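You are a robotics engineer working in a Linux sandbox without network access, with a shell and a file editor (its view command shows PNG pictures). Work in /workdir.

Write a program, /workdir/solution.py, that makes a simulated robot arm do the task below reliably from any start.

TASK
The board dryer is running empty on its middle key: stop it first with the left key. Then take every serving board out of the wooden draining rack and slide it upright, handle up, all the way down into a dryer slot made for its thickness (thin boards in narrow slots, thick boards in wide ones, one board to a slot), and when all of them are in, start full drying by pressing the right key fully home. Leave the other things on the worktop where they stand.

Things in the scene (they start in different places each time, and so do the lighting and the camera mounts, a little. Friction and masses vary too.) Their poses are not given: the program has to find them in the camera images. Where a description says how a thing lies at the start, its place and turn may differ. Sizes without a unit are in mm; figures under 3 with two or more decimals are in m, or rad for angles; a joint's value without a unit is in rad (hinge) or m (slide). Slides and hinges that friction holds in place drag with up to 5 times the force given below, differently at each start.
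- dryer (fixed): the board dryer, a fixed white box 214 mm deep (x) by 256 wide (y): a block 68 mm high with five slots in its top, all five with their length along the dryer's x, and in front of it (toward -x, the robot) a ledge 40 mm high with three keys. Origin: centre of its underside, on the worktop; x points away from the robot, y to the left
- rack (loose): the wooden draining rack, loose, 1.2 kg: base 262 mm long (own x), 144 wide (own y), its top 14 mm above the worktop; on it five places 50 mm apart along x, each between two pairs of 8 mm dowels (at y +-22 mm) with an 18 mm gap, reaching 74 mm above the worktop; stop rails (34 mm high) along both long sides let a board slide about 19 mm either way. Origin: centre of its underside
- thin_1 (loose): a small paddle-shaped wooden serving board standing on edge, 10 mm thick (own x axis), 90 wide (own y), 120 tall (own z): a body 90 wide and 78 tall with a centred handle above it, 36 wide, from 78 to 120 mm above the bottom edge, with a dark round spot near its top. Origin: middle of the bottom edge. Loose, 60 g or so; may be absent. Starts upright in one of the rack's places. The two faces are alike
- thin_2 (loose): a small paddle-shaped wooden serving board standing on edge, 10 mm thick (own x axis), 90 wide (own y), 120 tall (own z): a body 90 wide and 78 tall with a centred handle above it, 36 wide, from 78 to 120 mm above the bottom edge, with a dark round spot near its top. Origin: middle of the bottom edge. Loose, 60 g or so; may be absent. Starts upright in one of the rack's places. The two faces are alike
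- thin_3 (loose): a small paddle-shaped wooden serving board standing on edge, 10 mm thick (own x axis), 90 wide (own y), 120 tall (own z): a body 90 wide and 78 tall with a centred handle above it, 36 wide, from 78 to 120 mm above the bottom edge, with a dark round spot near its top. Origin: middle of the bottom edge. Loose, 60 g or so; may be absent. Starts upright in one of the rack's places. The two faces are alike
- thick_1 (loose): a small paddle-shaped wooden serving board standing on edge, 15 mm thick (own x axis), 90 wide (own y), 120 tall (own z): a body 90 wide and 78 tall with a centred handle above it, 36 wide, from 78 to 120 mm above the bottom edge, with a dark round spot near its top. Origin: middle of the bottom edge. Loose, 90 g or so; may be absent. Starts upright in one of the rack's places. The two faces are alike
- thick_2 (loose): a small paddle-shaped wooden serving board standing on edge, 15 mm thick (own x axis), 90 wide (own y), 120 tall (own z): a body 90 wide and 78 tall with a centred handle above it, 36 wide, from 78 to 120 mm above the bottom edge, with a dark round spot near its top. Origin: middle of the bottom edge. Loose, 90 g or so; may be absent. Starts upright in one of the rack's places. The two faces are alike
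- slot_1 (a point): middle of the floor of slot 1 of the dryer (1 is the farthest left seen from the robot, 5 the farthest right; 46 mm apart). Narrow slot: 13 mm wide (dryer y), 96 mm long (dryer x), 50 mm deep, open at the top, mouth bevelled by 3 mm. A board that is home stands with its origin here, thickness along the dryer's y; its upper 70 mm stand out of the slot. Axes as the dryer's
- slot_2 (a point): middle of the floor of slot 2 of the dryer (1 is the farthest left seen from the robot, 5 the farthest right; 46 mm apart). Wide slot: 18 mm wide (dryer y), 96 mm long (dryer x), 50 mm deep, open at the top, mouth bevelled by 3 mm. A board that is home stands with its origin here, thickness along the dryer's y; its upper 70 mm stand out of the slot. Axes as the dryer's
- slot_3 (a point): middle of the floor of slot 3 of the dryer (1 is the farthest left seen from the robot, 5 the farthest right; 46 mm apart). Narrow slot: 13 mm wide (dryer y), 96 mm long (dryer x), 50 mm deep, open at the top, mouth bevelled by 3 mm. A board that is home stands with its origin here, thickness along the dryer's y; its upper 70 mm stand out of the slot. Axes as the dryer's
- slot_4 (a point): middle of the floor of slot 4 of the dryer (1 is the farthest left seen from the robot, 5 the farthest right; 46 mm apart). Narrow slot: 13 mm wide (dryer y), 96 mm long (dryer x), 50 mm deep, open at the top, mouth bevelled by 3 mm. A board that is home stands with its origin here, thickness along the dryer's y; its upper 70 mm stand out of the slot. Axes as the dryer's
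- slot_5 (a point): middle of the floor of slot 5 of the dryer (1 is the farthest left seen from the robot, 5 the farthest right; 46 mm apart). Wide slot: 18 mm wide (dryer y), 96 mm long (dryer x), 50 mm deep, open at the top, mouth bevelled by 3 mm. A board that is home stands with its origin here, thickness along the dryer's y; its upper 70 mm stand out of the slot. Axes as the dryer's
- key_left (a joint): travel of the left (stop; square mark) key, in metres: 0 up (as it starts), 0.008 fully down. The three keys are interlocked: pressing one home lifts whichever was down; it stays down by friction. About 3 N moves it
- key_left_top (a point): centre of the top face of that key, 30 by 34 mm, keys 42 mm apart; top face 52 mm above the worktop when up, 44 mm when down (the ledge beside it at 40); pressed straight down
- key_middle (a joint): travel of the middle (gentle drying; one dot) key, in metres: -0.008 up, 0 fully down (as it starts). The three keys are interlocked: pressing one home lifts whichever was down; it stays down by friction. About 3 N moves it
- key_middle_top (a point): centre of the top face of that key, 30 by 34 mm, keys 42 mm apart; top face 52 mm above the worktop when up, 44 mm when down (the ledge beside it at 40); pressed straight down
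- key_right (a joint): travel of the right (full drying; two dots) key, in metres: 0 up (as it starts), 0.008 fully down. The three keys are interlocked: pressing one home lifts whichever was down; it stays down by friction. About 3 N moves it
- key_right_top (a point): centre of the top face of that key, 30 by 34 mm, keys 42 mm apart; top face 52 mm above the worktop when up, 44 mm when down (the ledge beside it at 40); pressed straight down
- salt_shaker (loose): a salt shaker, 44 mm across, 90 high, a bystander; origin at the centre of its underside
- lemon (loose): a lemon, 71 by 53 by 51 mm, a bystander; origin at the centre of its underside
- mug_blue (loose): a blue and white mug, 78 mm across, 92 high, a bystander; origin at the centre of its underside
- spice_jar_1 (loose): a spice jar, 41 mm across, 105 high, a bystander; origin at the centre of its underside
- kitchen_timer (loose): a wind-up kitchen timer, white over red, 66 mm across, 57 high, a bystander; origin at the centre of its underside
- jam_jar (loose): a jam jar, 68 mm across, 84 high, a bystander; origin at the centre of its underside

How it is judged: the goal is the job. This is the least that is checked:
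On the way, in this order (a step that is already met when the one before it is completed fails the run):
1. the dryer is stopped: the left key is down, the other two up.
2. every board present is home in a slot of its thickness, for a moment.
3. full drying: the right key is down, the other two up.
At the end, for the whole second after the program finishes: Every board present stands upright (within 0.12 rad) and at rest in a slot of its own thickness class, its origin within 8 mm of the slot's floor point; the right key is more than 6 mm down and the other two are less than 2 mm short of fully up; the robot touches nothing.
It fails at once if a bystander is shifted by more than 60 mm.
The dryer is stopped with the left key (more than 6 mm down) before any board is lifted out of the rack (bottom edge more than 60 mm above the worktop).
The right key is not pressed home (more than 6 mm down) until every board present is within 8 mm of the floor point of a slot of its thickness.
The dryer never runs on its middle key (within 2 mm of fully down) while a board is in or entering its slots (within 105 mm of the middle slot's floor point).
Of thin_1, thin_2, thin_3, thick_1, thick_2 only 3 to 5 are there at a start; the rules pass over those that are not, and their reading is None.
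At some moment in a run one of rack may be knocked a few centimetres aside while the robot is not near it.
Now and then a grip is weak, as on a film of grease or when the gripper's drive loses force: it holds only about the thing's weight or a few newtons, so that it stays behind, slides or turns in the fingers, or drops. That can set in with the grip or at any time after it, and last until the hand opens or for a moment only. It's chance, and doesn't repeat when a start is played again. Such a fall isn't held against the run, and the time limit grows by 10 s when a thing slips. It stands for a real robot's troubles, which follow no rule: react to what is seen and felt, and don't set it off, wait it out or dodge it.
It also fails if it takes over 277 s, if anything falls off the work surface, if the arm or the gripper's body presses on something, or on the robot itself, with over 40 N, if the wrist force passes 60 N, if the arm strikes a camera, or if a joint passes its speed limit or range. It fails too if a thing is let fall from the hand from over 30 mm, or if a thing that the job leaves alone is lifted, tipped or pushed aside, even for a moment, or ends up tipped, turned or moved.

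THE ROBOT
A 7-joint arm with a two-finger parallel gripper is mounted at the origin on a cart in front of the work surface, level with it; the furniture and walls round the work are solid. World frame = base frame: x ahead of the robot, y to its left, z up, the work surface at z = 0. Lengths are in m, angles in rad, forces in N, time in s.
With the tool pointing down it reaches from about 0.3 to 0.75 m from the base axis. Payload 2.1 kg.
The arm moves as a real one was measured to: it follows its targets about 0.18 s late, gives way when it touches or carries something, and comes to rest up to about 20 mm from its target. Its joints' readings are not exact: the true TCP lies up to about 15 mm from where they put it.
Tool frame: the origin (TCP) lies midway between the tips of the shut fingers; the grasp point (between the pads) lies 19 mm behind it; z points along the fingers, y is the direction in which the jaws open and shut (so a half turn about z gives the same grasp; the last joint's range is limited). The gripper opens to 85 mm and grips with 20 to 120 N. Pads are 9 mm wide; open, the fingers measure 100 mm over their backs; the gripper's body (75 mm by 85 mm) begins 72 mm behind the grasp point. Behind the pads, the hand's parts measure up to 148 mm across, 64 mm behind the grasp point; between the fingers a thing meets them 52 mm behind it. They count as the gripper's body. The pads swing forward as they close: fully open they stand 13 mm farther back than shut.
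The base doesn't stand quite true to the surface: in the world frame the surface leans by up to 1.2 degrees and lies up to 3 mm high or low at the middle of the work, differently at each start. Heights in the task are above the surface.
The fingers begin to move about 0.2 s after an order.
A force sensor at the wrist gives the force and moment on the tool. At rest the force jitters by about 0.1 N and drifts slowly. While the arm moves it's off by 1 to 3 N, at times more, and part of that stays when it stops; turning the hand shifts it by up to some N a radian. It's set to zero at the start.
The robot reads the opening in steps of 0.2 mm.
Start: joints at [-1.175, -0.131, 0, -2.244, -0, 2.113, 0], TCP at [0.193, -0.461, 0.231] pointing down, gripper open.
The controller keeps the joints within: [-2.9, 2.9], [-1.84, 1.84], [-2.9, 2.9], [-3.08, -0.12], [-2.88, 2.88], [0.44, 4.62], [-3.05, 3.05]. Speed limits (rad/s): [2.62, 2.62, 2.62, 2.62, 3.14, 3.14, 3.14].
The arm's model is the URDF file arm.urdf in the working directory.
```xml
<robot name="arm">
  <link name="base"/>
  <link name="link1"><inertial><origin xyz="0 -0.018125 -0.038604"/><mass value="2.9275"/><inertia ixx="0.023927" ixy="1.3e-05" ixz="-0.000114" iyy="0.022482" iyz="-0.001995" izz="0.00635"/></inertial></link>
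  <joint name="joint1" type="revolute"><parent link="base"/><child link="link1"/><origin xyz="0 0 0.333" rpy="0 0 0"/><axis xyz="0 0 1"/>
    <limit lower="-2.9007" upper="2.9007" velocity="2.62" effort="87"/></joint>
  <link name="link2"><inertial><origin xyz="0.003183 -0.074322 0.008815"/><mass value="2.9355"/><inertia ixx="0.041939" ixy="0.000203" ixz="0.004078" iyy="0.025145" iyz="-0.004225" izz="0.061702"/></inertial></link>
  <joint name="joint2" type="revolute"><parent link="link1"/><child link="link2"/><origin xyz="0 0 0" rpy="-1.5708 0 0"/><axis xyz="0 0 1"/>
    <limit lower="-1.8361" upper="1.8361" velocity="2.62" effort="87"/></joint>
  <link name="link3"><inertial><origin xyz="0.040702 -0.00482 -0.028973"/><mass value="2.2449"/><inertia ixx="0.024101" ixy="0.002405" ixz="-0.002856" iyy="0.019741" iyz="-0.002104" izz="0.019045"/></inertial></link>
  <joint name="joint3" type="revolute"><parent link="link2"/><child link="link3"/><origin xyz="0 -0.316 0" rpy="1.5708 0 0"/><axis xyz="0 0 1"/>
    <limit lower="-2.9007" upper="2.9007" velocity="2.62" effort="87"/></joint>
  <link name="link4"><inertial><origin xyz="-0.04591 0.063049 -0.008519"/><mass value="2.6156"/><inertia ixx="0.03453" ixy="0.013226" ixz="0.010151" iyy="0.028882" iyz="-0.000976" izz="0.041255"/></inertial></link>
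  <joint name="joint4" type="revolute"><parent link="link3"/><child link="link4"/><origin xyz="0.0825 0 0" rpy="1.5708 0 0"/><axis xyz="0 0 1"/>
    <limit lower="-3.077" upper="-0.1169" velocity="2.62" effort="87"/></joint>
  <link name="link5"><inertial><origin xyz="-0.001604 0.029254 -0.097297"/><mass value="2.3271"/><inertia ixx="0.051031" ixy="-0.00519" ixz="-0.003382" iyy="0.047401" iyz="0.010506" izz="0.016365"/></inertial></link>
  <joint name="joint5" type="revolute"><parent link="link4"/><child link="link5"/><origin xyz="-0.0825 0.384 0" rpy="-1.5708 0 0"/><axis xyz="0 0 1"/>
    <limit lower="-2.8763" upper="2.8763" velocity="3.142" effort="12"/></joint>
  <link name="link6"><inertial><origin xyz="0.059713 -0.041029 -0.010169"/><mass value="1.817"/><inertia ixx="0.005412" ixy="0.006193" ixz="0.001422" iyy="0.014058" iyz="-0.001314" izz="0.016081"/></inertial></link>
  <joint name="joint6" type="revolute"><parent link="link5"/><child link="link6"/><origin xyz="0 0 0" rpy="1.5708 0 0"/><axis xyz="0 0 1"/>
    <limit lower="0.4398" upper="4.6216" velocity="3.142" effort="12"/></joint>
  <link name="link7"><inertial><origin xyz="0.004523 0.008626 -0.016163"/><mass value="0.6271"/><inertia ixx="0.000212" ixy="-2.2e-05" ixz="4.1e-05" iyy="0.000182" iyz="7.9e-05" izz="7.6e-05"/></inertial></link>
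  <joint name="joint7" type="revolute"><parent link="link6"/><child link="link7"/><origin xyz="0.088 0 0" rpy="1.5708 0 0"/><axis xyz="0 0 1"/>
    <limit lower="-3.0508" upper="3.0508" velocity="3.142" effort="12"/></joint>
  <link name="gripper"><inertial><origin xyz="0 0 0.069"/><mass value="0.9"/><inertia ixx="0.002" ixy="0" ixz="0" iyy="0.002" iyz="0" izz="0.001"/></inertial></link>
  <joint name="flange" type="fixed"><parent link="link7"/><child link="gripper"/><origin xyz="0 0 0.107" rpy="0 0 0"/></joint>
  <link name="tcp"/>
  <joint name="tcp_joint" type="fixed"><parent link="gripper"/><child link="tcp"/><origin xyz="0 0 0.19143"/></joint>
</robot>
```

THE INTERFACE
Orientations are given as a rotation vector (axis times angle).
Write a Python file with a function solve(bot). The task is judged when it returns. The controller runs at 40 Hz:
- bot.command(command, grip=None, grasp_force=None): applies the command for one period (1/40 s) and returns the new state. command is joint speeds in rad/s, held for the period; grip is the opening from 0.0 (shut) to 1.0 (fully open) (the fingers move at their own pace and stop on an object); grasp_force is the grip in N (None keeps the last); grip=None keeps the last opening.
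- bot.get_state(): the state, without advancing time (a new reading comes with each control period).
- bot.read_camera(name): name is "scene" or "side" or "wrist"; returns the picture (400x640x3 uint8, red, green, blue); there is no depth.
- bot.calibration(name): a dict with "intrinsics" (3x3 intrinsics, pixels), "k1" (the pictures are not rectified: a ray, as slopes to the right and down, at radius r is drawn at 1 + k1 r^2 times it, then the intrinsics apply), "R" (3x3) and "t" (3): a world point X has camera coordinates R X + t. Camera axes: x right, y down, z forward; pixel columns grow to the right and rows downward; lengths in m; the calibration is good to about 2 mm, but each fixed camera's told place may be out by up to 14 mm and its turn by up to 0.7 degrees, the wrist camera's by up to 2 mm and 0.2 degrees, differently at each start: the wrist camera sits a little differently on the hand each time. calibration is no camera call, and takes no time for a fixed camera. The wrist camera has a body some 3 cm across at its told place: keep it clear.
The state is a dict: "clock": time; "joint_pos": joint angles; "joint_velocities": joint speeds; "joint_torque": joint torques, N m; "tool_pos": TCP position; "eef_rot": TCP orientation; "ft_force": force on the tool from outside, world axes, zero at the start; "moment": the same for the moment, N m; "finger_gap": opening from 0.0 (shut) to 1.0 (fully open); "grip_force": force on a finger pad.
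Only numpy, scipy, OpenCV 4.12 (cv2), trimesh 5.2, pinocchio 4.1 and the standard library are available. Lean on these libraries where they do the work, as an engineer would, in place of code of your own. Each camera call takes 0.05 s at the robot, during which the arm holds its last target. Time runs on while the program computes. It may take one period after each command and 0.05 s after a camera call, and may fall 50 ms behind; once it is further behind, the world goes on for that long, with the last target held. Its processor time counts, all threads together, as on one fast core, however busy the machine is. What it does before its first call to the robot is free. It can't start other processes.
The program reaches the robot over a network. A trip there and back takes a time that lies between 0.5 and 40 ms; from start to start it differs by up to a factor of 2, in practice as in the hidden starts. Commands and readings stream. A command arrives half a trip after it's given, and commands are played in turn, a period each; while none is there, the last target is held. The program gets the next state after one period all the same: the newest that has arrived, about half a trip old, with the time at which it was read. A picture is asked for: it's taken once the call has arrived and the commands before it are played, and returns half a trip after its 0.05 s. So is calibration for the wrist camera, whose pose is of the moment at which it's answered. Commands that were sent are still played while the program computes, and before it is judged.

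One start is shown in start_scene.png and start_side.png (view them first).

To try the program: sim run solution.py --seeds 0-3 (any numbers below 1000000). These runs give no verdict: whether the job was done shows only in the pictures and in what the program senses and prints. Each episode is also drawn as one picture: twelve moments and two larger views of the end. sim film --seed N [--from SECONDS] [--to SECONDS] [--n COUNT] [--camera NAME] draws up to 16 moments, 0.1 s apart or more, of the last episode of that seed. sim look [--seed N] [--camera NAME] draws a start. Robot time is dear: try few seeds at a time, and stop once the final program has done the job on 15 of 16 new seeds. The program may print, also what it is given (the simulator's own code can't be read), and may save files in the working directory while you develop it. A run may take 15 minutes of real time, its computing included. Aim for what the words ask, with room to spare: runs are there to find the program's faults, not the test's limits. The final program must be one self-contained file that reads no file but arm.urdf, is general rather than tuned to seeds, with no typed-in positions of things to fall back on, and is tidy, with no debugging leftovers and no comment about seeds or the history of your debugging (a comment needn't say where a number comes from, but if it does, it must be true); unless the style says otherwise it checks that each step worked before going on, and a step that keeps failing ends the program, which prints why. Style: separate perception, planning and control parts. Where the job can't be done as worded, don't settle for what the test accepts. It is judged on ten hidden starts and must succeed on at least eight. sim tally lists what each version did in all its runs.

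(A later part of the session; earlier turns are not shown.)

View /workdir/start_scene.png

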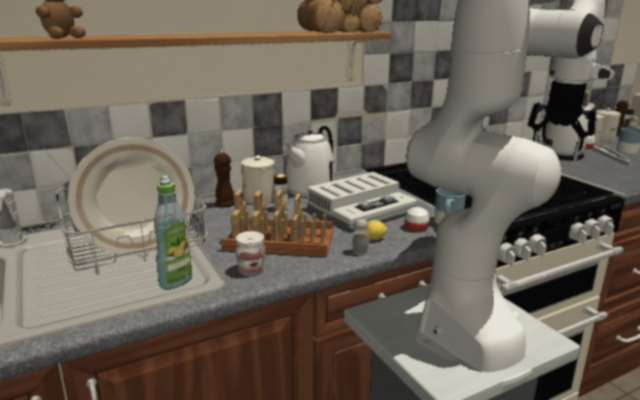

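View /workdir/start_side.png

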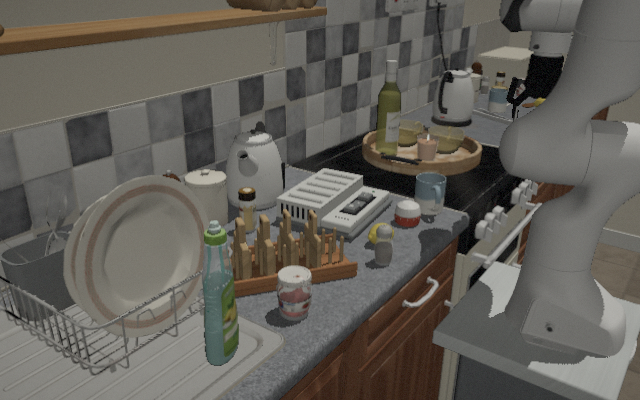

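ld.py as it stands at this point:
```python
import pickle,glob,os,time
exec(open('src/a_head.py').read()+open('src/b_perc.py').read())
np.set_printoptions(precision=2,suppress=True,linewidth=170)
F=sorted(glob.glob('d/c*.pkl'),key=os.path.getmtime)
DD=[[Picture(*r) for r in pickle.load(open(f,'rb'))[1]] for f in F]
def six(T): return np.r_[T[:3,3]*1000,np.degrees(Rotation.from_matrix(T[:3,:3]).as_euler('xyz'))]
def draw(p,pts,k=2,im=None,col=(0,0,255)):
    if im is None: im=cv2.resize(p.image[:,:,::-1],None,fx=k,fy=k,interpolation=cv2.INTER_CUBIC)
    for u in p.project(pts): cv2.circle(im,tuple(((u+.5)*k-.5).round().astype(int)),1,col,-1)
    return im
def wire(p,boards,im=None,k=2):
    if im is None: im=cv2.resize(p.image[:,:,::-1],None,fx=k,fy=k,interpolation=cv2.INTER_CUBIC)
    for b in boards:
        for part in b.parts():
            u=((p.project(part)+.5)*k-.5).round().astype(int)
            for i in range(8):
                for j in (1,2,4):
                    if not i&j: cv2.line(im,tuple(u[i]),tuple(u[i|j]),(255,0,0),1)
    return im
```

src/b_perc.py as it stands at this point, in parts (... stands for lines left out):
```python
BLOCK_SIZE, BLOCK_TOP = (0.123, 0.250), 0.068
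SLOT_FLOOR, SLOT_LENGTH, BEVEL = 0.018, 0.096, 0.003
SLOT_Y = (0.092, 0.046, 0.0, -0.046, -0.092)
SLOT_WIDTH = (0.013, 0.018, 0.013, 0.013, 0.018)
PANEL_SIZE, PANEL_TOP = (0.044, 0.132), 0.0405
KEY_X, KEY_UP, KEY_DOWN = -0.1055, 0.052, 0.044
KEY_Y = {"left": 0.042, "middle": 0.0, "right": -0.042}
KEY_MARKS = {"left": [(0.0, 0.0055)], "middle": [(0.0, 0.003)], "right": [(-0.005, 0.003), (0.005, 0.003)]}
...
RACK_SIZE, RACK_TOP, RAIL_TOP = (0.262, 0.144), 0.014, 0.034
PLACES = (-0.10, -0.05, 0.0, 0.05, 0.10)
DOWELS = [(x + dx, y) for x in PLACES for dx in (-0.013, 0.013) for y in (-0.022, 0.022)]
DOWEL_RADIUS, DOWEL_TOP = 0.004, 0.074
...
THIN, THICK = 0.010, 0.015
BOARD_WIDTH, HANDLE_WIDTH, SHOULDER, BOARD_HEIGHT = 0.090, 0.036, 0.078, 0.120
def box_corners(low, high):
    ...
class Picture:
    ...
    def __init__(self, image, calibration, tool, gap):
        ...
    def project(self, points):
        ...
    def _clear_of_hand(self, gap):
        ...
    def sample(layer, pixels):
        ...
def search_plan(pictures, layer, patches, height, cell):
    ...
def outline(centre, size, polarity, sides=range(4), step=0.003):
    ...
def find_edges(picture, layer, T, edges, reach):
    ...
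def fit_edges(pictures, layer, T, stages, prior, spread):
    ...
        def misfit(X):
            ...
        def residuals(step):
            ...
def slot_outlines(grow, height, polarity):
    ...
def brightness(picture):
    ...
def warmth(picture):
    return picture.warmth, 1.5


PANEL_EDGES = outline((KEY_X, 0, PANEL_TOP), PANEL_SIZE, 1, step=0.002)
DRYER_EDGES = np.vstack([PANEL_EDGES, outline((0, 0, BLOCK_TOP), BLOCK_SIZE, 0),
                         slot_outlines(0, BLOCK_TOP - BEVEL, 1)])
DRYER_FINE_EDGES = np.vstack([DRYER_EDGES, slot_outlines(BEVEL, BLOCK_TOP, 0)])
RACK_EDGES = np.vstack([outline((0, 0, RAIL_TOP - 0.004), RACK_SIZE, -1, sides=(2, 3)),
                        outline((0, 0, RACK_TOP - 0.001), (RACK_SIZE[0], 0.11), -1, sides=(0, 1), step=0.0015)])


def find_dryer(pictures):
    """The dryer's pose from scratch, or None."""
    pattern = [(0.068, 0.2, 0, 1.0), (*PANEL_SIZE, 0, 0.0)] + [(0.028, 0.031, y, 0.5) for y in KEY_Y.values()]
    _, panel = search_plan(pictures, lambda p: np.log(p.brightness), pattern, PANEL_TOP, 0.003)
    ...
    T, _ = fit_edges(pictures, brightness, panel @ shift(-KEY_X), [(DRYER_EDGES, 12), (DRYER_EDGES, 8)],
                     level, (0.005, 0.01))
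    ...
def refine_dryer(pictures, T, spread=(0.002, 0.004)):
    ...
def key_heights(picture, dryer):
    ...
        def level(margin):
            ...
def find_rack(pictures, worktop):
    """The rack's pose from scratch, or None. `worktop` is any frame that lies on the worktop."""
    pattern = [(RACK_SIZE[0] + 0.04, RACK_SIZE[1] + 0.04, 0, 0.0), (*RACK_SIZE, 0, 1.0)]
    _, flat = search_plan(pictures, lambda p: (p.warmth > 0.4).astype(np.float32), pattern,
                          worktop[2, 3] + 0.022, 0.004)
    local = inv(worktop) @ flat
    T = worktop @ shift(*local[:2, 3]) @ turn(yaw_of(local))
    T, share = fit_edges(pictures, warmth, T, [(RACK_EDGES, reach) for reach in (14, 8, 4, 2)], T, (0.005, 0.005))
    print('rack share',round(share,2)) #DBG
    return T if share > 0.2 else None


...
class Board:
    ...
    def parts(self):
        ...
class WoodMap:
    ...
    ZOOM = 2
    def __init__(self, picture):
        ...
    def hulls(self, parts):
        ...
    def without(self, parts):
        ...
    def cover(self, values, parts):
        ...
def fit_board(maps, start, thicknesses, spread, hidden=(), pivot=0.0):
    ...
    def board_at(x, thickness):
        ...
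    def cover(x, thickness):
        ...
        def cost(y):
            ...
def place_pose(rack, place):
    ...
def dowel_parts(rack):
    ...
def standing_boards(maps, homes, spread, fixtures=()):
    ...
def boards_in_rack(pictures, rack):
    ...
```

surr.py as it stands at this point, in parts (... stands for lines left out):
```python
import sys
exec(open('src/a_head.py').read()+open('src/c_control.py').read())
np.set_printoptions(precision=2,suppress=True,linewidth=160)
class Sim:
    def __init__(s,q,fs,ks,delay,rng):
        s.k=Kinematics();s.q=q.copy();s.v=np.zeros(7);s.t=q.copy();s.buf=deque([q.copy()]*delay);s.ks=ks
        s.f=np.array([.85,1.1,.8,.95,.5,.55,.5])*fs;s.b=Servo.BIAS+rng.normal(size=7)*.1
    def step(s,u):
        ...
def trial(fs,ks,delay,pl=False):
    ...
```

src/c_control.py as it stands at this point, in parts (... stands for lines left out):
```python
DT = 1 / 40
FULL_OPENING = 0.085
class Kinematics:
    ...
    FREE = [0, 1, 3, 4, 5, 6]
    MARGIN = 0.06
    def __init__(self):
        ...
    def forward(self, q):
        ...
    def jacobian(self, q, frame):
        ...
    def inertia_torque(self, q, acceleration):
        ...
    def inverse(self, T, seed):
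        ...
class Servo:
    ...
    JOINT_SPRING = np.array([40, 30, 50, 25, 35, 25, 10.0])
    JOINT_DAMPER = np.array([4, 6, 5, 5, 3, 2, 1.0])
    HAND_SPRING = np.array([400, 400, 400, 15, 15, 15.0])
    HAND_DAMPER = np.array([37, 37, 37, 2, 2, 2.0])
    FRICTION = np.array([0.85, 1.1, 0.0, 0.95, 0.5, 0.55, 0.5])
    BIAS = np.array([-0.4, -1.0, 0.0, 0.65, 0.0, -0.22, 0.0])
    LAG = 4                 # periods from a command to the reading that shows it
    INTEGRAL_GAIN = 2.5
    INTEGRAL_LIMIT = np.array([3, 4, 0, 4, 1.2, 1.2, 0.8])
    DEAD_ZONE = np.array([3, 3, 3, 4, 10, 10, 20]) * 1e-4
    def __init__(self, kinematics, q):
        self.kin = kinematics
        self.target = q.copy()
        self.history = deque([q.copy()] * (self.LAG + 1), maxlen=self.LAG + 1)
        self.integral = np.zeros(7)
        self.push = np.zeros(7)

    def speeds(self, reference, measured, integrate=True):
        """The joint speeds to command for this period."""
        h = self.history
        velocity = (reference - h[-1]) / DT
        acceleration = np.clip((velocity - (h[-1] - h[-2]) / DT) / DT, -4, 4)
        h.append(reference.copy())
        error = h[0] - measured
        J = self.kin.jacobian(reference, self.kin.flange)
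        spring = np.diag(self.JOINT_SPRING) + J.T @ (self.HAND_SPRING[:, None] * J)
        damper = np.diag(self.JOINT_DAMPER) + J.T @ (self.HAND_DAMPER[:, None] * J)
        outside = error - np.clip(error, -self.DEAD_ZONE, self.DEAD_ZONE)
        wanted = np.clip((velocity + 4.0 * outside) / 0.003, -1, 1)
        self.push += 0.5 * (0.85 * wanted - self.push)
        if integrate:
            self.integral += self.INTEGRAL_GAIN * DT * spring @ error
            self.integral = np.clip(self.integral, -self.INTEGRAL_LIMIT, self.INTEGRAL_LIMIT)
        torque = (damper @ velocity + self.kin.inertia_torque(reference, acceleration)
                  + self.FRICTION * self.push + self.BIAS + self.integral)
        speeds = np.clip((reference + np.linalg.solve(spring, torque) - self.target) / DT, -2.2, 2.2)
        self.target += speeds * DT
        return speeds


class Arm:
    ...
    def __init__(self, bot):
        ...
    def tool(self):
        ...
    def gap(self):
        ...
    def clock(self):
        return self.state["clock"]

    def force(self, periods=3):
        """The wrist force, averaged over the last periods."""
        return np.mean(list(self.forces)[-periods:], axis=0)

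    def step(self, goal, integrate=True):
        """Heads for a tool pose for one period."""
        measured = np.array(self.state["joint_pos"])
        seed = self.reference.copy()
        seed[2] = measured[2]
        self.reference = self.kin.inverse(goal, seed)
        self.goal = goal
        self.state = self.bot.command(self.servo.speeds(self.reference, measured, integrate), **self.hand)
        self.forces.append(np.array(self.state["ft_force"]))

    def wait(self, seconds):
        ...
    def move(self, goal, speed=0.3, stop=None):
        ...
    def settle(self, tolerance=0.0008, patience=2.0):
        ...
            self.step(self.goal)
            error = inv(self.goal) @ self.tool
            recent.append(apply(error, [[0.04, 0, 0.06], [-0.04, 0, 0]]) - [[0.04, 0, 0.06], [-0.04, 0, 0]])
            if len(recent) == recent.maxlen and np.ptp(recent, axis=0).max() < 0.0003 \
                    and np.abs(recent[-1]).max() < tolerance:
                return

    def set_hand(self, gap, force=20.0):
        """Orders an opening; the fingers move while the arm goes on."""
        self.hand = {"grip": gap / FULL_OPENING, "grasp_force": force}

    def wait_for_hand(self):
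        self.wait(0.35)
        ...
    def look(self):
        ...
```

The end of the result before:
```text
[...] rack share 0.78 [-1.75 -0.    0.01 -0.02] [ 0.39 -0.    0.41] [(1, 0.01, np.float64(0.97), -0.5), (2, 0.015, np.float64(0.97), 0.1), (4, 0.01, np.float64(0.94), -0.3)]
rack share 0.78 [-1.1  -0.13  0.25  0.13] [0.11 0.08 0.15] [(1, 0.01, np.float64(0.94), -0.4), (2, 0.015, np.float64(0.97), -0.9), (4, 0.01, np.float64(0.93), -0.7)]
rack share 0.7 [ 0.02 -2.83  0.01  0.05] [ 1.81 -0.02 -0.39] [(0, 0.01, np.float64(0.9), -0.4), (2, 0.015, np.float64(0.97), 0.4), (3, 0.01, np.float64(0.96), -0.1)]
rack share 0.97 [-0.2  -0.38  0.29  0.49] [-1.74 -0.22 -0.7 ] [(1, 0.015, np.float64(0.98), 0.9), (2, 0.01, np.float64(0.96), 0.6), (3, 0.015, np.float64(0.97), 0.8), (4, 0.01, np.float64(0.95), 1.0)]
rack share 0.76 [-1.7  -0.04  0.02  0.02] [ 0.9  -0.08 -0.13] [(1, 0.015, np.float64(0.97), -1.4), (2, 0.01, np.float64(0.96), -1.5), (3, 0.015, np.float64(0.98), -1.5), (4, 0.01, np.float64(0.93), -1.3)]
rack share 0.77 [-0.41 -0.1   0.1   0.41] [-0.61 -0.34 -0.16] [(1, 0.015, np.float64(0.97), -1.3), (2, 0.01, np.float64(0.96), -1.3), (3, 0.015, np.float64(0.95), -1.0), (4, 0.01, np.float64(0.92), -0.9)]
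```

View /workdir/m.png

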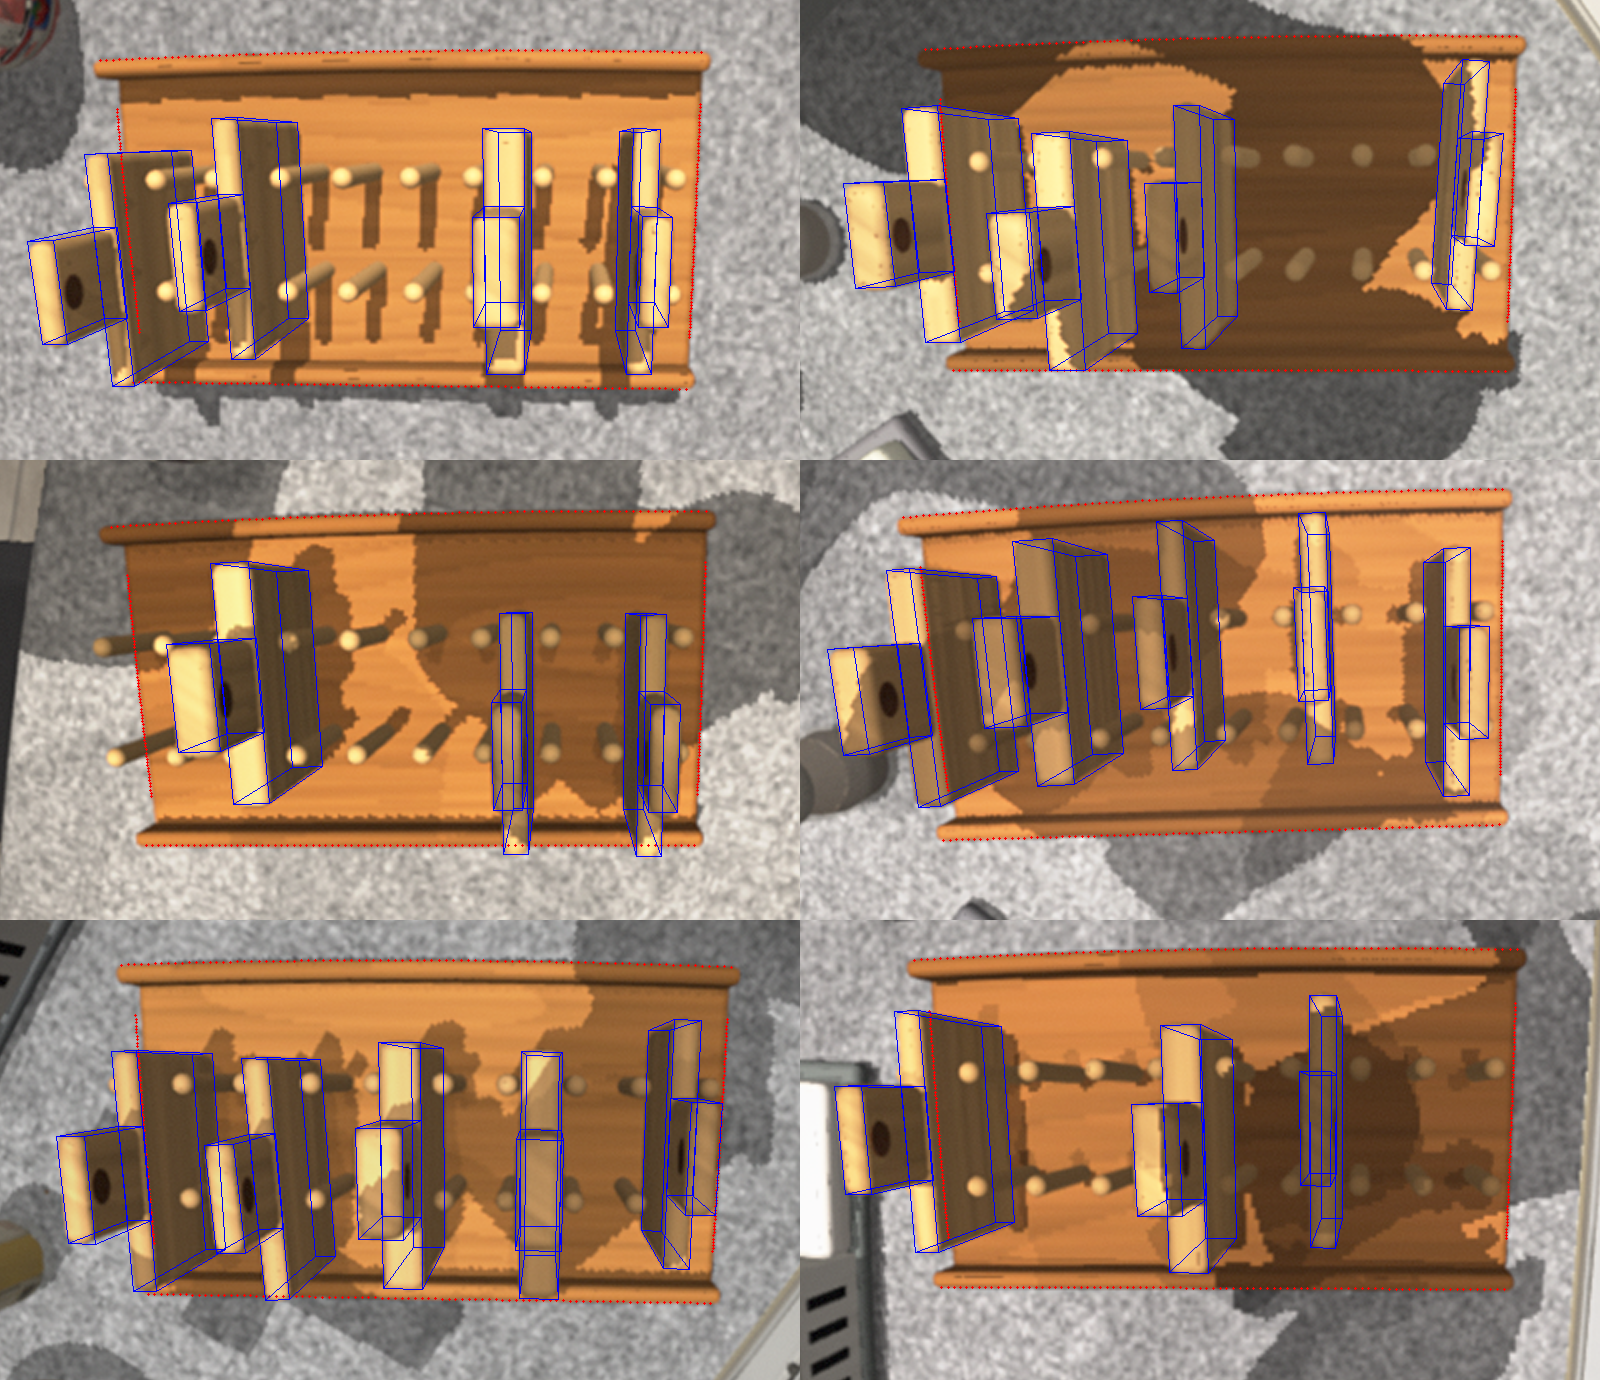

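```bash
cd /workdir; python - <<'E'
s=open('src/b_perc.py').read()
s=s.replace("RACK_EDGES = np.vstack([outline((0, 0, RAIL_TOP - 0.004), RACK_SIZE, -1, sides=(2, 3)),\n                        outline((0, 0, RACK_TOP - 0.001), (RACK_SIZE[0], 0.11), -1, sides=(0, 1), step=0.0015)])",
"RACK_EDGES = np.vstack([  # its rounded edges show a little inside its full size\n    outline((0, 0, RAIL_TOP - 0.004), np.subtract(RACK_SIZE, 0.0005), -1, sides=(2, 3)),\n    outline((0, 0, RACK_TOP - 0.001), (RACK_SIZE[0] - 0.002, 0.11), -1, sides=(0, 1), step=0.0015)])")
s=s.replace("share > 0.2","share > 0.4")
s+='''
def slot_pose(dryer, slot):
    return dryer @ shift(0, SLOT_Y[slot], SLOT_FLOOR)


def boards_in_dryer(pictures, dryer):
    homes = {slot: (slot_pose(dryer, slot), (width - 0.003,)) for slot, width in enumerate(SLOT_WIDTH)}
    spread = (0.003, 0.0015, 0.006, 0.03, 0.03, 0.015)
    return standing_boards([WoodMap(p) for p in pictures], homes, spread)

'''
open('src/b_perc.py','w').write(s)
s=open('src/c_control.py').read()
s=s.replace('''measured, integrate=True):
        """The joint speeds to command for this period."""''','''measured, press=0.0):
        """The joint speeds to command for this period; the tool bears down with `press` newtons."""''')
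s=s.replace("        if integrate:\n","        if not press:\n")
s=s.replace("+ self.BIAS + self.integral)","+ self.BIAS + self.integral\n                  - press * self.kin.jacobian(reference, self.kin.tcp)[2])")
s=s.replace("goal, integrate=True)","goal, press=0.0)").replace("measured, integrate)","measured, press)")
s=s.replace('''    def set_hand(''','''    def lower(self, distance, speed, limit):
        """Feels its way along the tool's axis, yielding sideways. Returns True on meeting `limit` newtons."""
        start, rest = self.goal, self.force(10)
        offset, pace = np.zeros(3), 0.0
        while offset[2] < distance:
            push = start[:3, :3].T @ (self.force() - rest)
            if -push[2] > limit or np.linalg.norm(push[:2]) > 3 * limit:
                return True
            pace = min(speed, pace + 0.15 * DT, np.sqrt(0.3 * (distance - offset[2])) + 0.003)
            offset[:2] += 0.003 * DT * (push[:2] - np.clip(push[:2], -2, 2))
            offset[2] += pace * DT
            self.step(start @ shift(*offset))
        for _ in range(8):
            self.step(self.goal)
            if (self.force() - rest)[2] > limit:
                return True
        return False

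    def bear_down(self, rest, limit, done):
        """Presses harder and harder until `done(force)` or `limit` newtons, then eases off."""
        press = 0.0
        while press < 1.6 * limit:
            press += 10.0 * DT
            self.step(self.goal, press)
            force = (self.force() - rest)[2]
            if force > limit or done(force):
                break
        for share in np.linspace(1, 0, 12):
            self.step(self.goal, press * share)

    def set_hand(''')
open('src/c_control.py','w').write(s)
E
cat > src/d_plan.py <<'E'

# ======================================================================================
# Planning
# ======================================================================================

SEARCH_VIEWS = [(0.52, -0.15, 0.34), (0.52, 0.15, 0.34), (0.45, 0.0, 0.36), (0.58, 0.0, 0.34)]
TIP_HEIGHT = 0.081          # of the fingertips above a gripped board's bottom edge
GRIP = shift(z=TIP_HEIGHT) @ DOWN
APPROACH_GAP, GRIP_FORCE = 0.036, 60.0
TRAVEL_HEIGHT, CARRY_HEIGHT = 0.18, 0.245
ATTEMPTS = 3


def at_height(T, height):
    T = T.copy()
    T[2, 3] = height
    return T


class Job:
    def __init__(self, arm):
        self.arm = arm
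        self.dryer = None
        self.rack = None
        self.filled = set()

    def run(self):
        self.survey()
        self.press_key("left")
        for _ in range(10):
            boards = self.look_at_rack()
            if not boards:
                break
            place = min(boards, key=lambda k: boards[k].pose[1, 3])
            held = self.pick(boards, place)
            if held is not None:
                self.insert(held)
        self.check_dryer()
        self.press_key("right")

    def travel(self, goal, height=TRAVEL_HEIGHT, speed=0.4):
        """Goes to a pose, keeping the fingertips at least `height` up while it moves across."""
        arm = self.arm
        height += self.dryer[2, 3] if self.dryer is not None else 0.0
        if arm.goal[2, 3] < height - 0.002:
            arm.move(arm.goal @ shift(z=arm.goal[2, 3] - height), speed)
        if goal[2, 3] < height - 0.002:
            arm.move(goal @ shift(z=goal[2, 3] - height), speed)
        arm.move(goal, speed)

    def view(self, goal, height=TRAVEL_HEIGHT):
        self.travel(goal, height)
        self.arm.settle(0.004)
        return self.arm.look()

    def survey(self):
        pictures = []
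        for spot in SEARCH_VIEWS:
            pictures.append(self.view(shift(*spot) @ DOWN))
            if self.dryer is None:
                self.dryer = find_dryer(pictures[-1:])
            if self.dryer is not None and len(pictures) > 1:
                self.rack = find_rack(pictures, self.dryer)
                if self.rack is not None:
                    return
        raise StepFailed("the dryer or the rack was not found")

    def look_at_dryer(self, x, y, z, spread=(0.002, 0.004)):
        for dx in (0.0, -0.02, 0.02):
            picture = self.view(self.dryer @ shift(x + dx, y, z) @ DOWN)
            dryer = refine_dryer([picture], self.dryer, spread)
            if dryer is not None:
                return picture, dryer
        raise StepFailed("the dryer could not be made out")

    def press_key(self, key):
        arm = self.arm
        for _ in range(ATTEMPTS):
            arm.set_hand(FULL_OPENING)
            _, self.dryer = self.look_at_dryer(-0.01, 0, 0.18, (0.01, 0.03) if not self.filled else (0.002, 0.004))
            arm.set_hand(0.0, 40.0)
            top = self.dryer @ shift(KEY_X, KEY_Y[key], KEY_UP) @ DOWN
            self.travel(top @ shift(z=-0.012))
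            arm.settle()
            rest = arm.force(10)
            arm.lower(0.019, 0.02, 3.0)
            trace = []

            def home(force):
                depth = (inv(top) @ arm.tool)[2, 3]
                trace.append((depth*1e3, force))
                return False
            arm.bear_down(rest, 25.0, home)
            print(np.array(trace)[::4].T.round(1)) #DBG
            arm.move(top @ shift(z=-0.03))
            self.travel(top @ shift(z=-0.135))
            arm.set_hand(FULL_OPENING)
            heights = key_heights(*self.look_at_dryer(-0.05, 0.15, 0.21))
            print(heights) #DBG
            down = heights.pop(key)
            if min(heights.values()) - down > 0.005:
                return
        raise StepFailed(f"the {key} key does not stay down")

    def look_at_rack(self):
        self.arm.set_hand(FULL_OPENING)
        for attempt in range(4):
            middle = place_pose(self.rack, 2)
            picture = self.view(middle @ shift(0.035, 0, 0.22) @ DOWN)
            rack = find_rack([picture], self.dryer)
            if rack is None:
                self.survey()
                continue
            self.rack = rack
            off = inv(middle) @ place_pose(rack, 2)
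            if np.linalg.norm(off[:2, 3]) < 0.025 and abs(np.sin(yaw_of(off))) < 0.2:
                return boards_in_rack([picture], rack)
        raise StepFailed("the rack could not be made out")

    def pick(self, boards, place):
        arm = self.arm
        board = boards[place]
        home = place_pose(self.rack, place)
        others = [part for k, other in boards.items() if k != place for part in other.parts()]

        def grip_pose(b):
            handle = apply(inv(home) @ b.pose, (0, 0, 0.1))
            return home @ shift(handle[0], handle[1], handle[2] - 0.1) @ GRIP

        arm.set_hand(APPROACH_GAP)
        picture = self.view(grip_pose(board) @ shift(z=-0.055), 0.15)
        near = fit_board([WoodMap(picture)], board.pose, [board.thickness], (0.002, 0.002, 0, 0.02, 0, 0.02),
                         [*dowel_parts(self.rack), *others], pivot=0.1)
        print('near',round(near.match,2),six(inv(grip_pose(board))@grip_pose(near)),six(inv(home)@near.pose)) #DBG
        if near.match < 0.7:
            return None
        grip = grip_pose(near)
        arm.move(grip @ shift(z=-0.05))
        arm.settle(0.0015)
        if arm.lower(0.05, 0.06, 4.0):
            arm.move(grip @ shift(z=-0.055))
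            return None
        arm.settle(0.001, 1.0)
        arm.set_hand(0.0, GRIP_FORCE)
        arm.wait_for_hand()
        print('gap',arm.gap,board.thickness,arm.state['grip_force']) #DBG
        thickness = THIN if arm.gap < (THIN + THICK) / 2 else THICK
        self.in_hand(arm.look(), thickness)
        arm.move(arm.goal @ shift(z=-0.15), 0.15)
        return thickness

    def in_hand(self, picture, thickness):
        b = fit_board([WoodMap(picture)], picture.tool @ inv(GRIP), [thickness], (0.004, 0.002, 0, 0, 0, 0), pivot=0.1)
        print('in hand',round(b.match,2),six(GRIP @ inv(picture.tool) @ b.pose),round(self.arm.gap*1e3,1)) #DBG
        return b

    def insert(self, thickness):
        arm = self.arm
        slot = max(s for s, width in enumerate(SLOT_WIDTH) if s not in self.filled and abs(width - 0.003 - thickness) < 0.001)
        above = shift(z=BLOCK_TOP - SLOT_FLOOR + 0.015)
        self.travel(slot_pose(self.dryer, slot) @ above @ GRIP, CARRY_HEIGHT, 0.3)
        arm.settle(0.002)
        picture = arm.look()
        dryer = refine_dryer([picture], self.dryer)
        print('dryer',six(inv(self.dryer)@dryer)) #DBG
        held = self.in_hand(picture, thickness)
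        if held.match < 0.6: raise StepFailed('lost')
        grip = inv(held.pose) @ picture.tool
        floor = slot_pose(dryer, slot) @ grip
        arm.move(floor @ shift(z=-0.06))
        arm.settle()
        hit = arm.lower(0.064, 0.03, 5.0)
        print('insert',slot,hit,six(inv(floor)@arm.tool)) #DBG
        self.in_hand(arm.look(), thickness)
        if (inv(floor)@arm.tool)[2,3] < -0.01: raise StepFailed('jam')
        arm.move(arm.goal @ shift(z=(inv(arm.goal) @ arm.tool)[2, 3] - 0.0005))
        arm.set_hand(thickness + 0.016)
        arm.wait_for_hand()
        arm.move(arm.goal @ shift(z=-0.08), 0.2)
        self.filled.add(slot)

    def check_dryer(self):
        self.arm.set_hand(FULL_OPENING)
        picture, dryer = self.look_at_dryer(0.01, 0.02, 0.22)
        boards = boards_in_dryer([picture], dryer)
        for k,b in boards.items(): print(k,round(b.match,2),six(inv(slot_pose(dryer,k))@b.pose)) #DBG


def solve(bot):
    try:
        Job(Arm(bot)).run()
    except StepFailed as failure:
        print(f"Stopped: {failure}.")
E
cat > dev.py <<'E'

import pickle,time,builtins,hashlib
np.set_printoptions(precision=2,suppress=True,linewidth=200)
def six(T): return np.r_[T[:3,3]*1000,np.degrees(Rotation.from_matrix(T[:3,:3]).as_euler('xyz'))]
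LOG=[];PICS=[];A=[None];TXT=[]
def print(*a,**k):
    import io;f=io.StringIO();builtins.print('%.1f #%d'%(A[0].clock if A[0] else 0,len(PICS)-1),*a,file=f,**k);TXT.append(f.getvalue())
_st=Arm.step;_lk=Arm.look;_solve=solve
def st(self,*a,**k):
    A[0]=self;_st(self,*a,**k);LOG.append((self.state,self.goal,self.servo.history[1]))
def lk(self):
    p=_lk(self);PICS.append(p.raw+(self.clock,));return p
Arm.step=st;Arm.look=lk
def solve(bot):
    try: _solve(bot)
    except Exception:
        import traceback;print(traceback.format_exc())
    finally:
        n='d/r%07d'%(time.time()*1000%1e7);pickle.dump((LOG,PICS),open(n+'.pkl','wb'));open(n+'.txt','w').write(''.join(TXT))
        builtins.print(n);builtins.print(''.join(t for t in TXT if '!!' in t or 'Stopped' in t or 'Traceback' in t or 'Done' in t))
E
cat > mk.sh <<'E'
cat src/a_head.py src/b_perc.py src/c_control.py src/d_plan.py > lib.py; cat lib.py dev.py > run.py
grep -v -e '#DBG' -e 'self.raw=' lib.py > solution.py
E
sh mk.sh; sim run run.py --seeds 2; cat $(ls -t d/r*.txt | head -1)
```

```text
seed 2: ran (107.38 s, 1.41 s of it while the program computed)
  peaks (forces smoothed over 0.04 s; joint_speed as a share of its limit): {'wrist_N': 26.28, 'joint_speed': 0.7}
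  printed:
    d/r5522060
seed 2 drawn, picture: /workdir/pics/film_11_2.png
1 run
2.7 #0 dryer share 0.7
4.8 #1 rack share 0.47
7.0 #2 dryer share 0.85
14.5 #2 [[-1.8 -1.8 -1.6 -1.5 -1.   0.1  1.5  2.6  2.7  2.7  2.7  2.8  3.3  4.4  5.5  5.5  5.5  5.5  5.6  5.6  5.6  5.6  5.7  5.7  5.7  5.8  5.8  5.8  5.9  5.9  5.9  5.9  6.   6. ]
 [ 3.3  2.4  3.5  3.6  3.8  4.   3.8  3.4  2.8  3.2  3.5  3.6  4.   3.6  6.4  7.7  8.   8.8  9.5 10.6 11.6 12.5 13.4 14.4 15.4 16.4 17.5 18.5 19.4 20.5 21.5 22.3 23.3 24.4]]
17.9 #3 dryer share 0.78
17.9 #3 {'left': np.float64(0.04475), 'middle': np.float64(0.052750000000000005), 'right': np.float64(0.052750000000000005)}
19.9 #4 rack share 0.66
19.9 #4 rough 0 0.82; 19.9 #4 rough 1 0.84; 19.9 #4 rough 2 -1.0; 19.9 #4 rough 3 1.0; 19.9 #4 rough 4 0.89; 22.4 #5 near 0.95 [-0.06  2.9  -0.07 -0.    0.    0.  ] [11.81 -1.09  0.66 -0.29 -0.   -0.08]
24.8 #5 gap 0.00837857142857143 0.01 58.44696288113482
24.9 #6 in hand 0.94 [ 1.27  0.6  -0.   -0.    0.    0.  ] 8.4
30.6 #7 dryer share 0.84
30.6 #7 dryer [-0.07 -0.26 -0.34  0.03  0.11  0.03]
30.6 #7 in hand 0.95 [ 1.26  0.57  0.   -0.    0.   -0.  ] 8.4
33.6 #7 insert 3 True [ 0.68  0.43 -0.79 -0.08  0.12  0.04]
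33.7 #8 in hand 0.93 [ 0.98  0.81  0.    0.    0.   -0.  ] 8.4
37.6 #9 rack share 0.85
37.6 #9 rough 0 -1.0; 37.6 #9 rough 1 0.9; 37.6 #9 rough 2 -1.0; 37.6 #9 rough 3 0.99; 37.6 #9 rough 4 0.9; 39.6 #10 near 0.95 [-0.82  0.94  0.   -0.    0.    0.  ] [ 4.22 -0.47  0.37  0.63 -0.    0.27]
42.2 #10 gap 0.013296428571428572 0.015 58.46131632198548
42.3 #11 in hand 0.96 [ 0.33  0.64 -0.   -0.    0.   -0.  ] 13.3
48.1 #12 dryer share 0.81
48.1 #12 dryer [ 0.15 -0.48 -0.89  0.07  0.23  0.04]
48.1 #12 in hand 0.95 [ 0.44  0.69  0.    0.    0.   -0.  ] 13.3
51.4 #12 insert 4 False [ 1.22  0.76 -1.68 -0.15  0.25  0.06]
51.5 #13 in hand 0.95 [ 0.43  0.91  0.   -0.    0.   -0.  ] 13.3
55.7 #14 rack share 0.75
57.5 #15 rack share 0.84
57.5 #15 rough 0 -1.0; 57.5 #15 rough 1 0.8; 57.5 #15 rough 2 -1.0; 57.5 #15 rough 3 -1.0; 57.5 #15 rough 4 0.69; 59.3 #16 near 0.96 [-0.21  0.74 -0.01  0.    0.   -0.  ] [-1.66 -3.48  0.13 -0.87  0.    0.02]
62.4 #16 gap 0.00837857142857143 0.01 58.40829849243164
62.5 #17 in hand 0.96 [1.34 0.56 0.   0.   0.   0.  ] 8.4
67.7 #18 dryer share 0.73
67.7 #18 dryer [-0.68  0.17 -0.11 -0.02  0.23  0.04]
67.7 #18 in hand 0.97 [1.52 0.77 0.   0.   0.   0.  ] 9.5
70.8 #18 insert 2 False [ 0.71  0.16  2.42 -0.01  0.12  0.1 ]
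70.9 #19 in hand 0.96 [ 2.12  0.82  0.    0.    0.   -0.  ] 9.5
75.0 #20 rack share 0.86
75.0 #20 rough 0 -1.0; 75.0 #20 rough 1 -1.0; 75.0 #20 rough 2 -1.0; 75.0 #20 rough 3 -1.0; 75.0 #20 rough 4 0.78; 77.0 #21 near 0.94 [-1.85  0.59  0.01  0.    0.    0.  ] [ 0.67 -3.    0.54  0.2  -0.   -0.01]
79.6 #21 gap 0.00837857142857143 0.01 58.41511498103273
79.7 #22 in hand 0.93 [ 0.48  0.41 -0.    0.    0.   -0.  ] 8.4
84.8 #23 dryer share 0.68
84.8 #23 dryer [-1.32  0.94 -0.33 -0.19  0.05  0.01]
84.8 #23 in hand 0.94 [ 0.41  0.78  0.    0.    0.   -0.  ] 8.4
87.9 #23 insert 0 True [ 1.17  0.01 -1.74  0.01  0.23  0.04]
88.0 #24 in hand 0.94 [ 0.61  0.79  0.    0.    0.   -0.  ] 8.4
91.9 #25 rack share 0.93
91.9 #25 rough 0 -1.0; 91.9 #25 rough 1 -1.0; 91.9 #25 rough 2 -1.0; 91.9 #25 rough 3 -1.0; 91.9 #25 rough 4 -1.0; 94.0 #26 dryer share 0.66
94.0 #26 rough 0 0.48; 94.0 #26 rough 1 -1.0; 94.0 #26 rough 2 0.83; 94.0 #26 rough 3 0.53; 94.0 #26 rough 4 0.5; 94.0 #26 0 0.82 [ 4.65  7.27  2.53  4.71 -1.72 -0.41]
94.0 #26 2 0.92 [ 0.63 -0.95 -0.31 -0.66  0.32 -0.  ]
94.0 #26 3 0.86 [ 3.89 -7.65 -1.06 -4.28 -0.89  0.07]
94.0 #26 4 0.8 [  3.43 -11.69   5.74  -7.58  -1.28   0.11]
95.3 #27 dryer share 0.71
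102.7 #27 [[-1.6 -1.7 -1.7 -1.5 -0.8  0.4  2.   3.6  3.9  3.9  3.9  4.1  4.5  5.2  5.6  5.6  5.6  5.6  5.7  5.7  5.7  5.8  5.8  5.8  5.9  5.9  5.9  6.   6.   6.   6.1  6.1  6.1]
 [ 3.3  3.1  3.5  3.8  3.7  3.8  3.9  3.7  2.6  2.7  3.7  3.7  3.7  3.8  7.9  8.   8.   8.8  9.9 11.  12.2 13.1 14.3 15.4 16.4 17.5 18.6 19.6 20.7 21.5 22.6 23.6 24.7]]
106.0 #28 dryer share 0.59
106.0 #28 {'left': np.float64(0.052000000000000005), 'middle': np.float64(0.053250000000000006), 'right': np.float64(0.0455)}
```

View /workdir/pics/film_11_2.png

```bash
cd /workdir; cat > show.py <<'E'
import sys,pickle,cv2,numpy as np
L,P=pickle.load(open('d/'+sys.argv[1]+'.pkl','rb'))
a=[]
for i in map(int,sys.argv[2:]):
    im=P[i][0][:,:,::-1].copy();cv2.putText(im,'#%d %.1f'%(i,P[i][4]),(5,15),0,.5,(0,0,255));a.append(im)
while len(a)%3:a.append(a[0]*0)
cv2.imwrite('m.png',np.vstack([np.hstack(a[i:i+3]) for i in range(0,len(a),3)]))
E
python show.py r5522060 5 6 7 8 14 17 18 23 26
```

View /workdir/m.png

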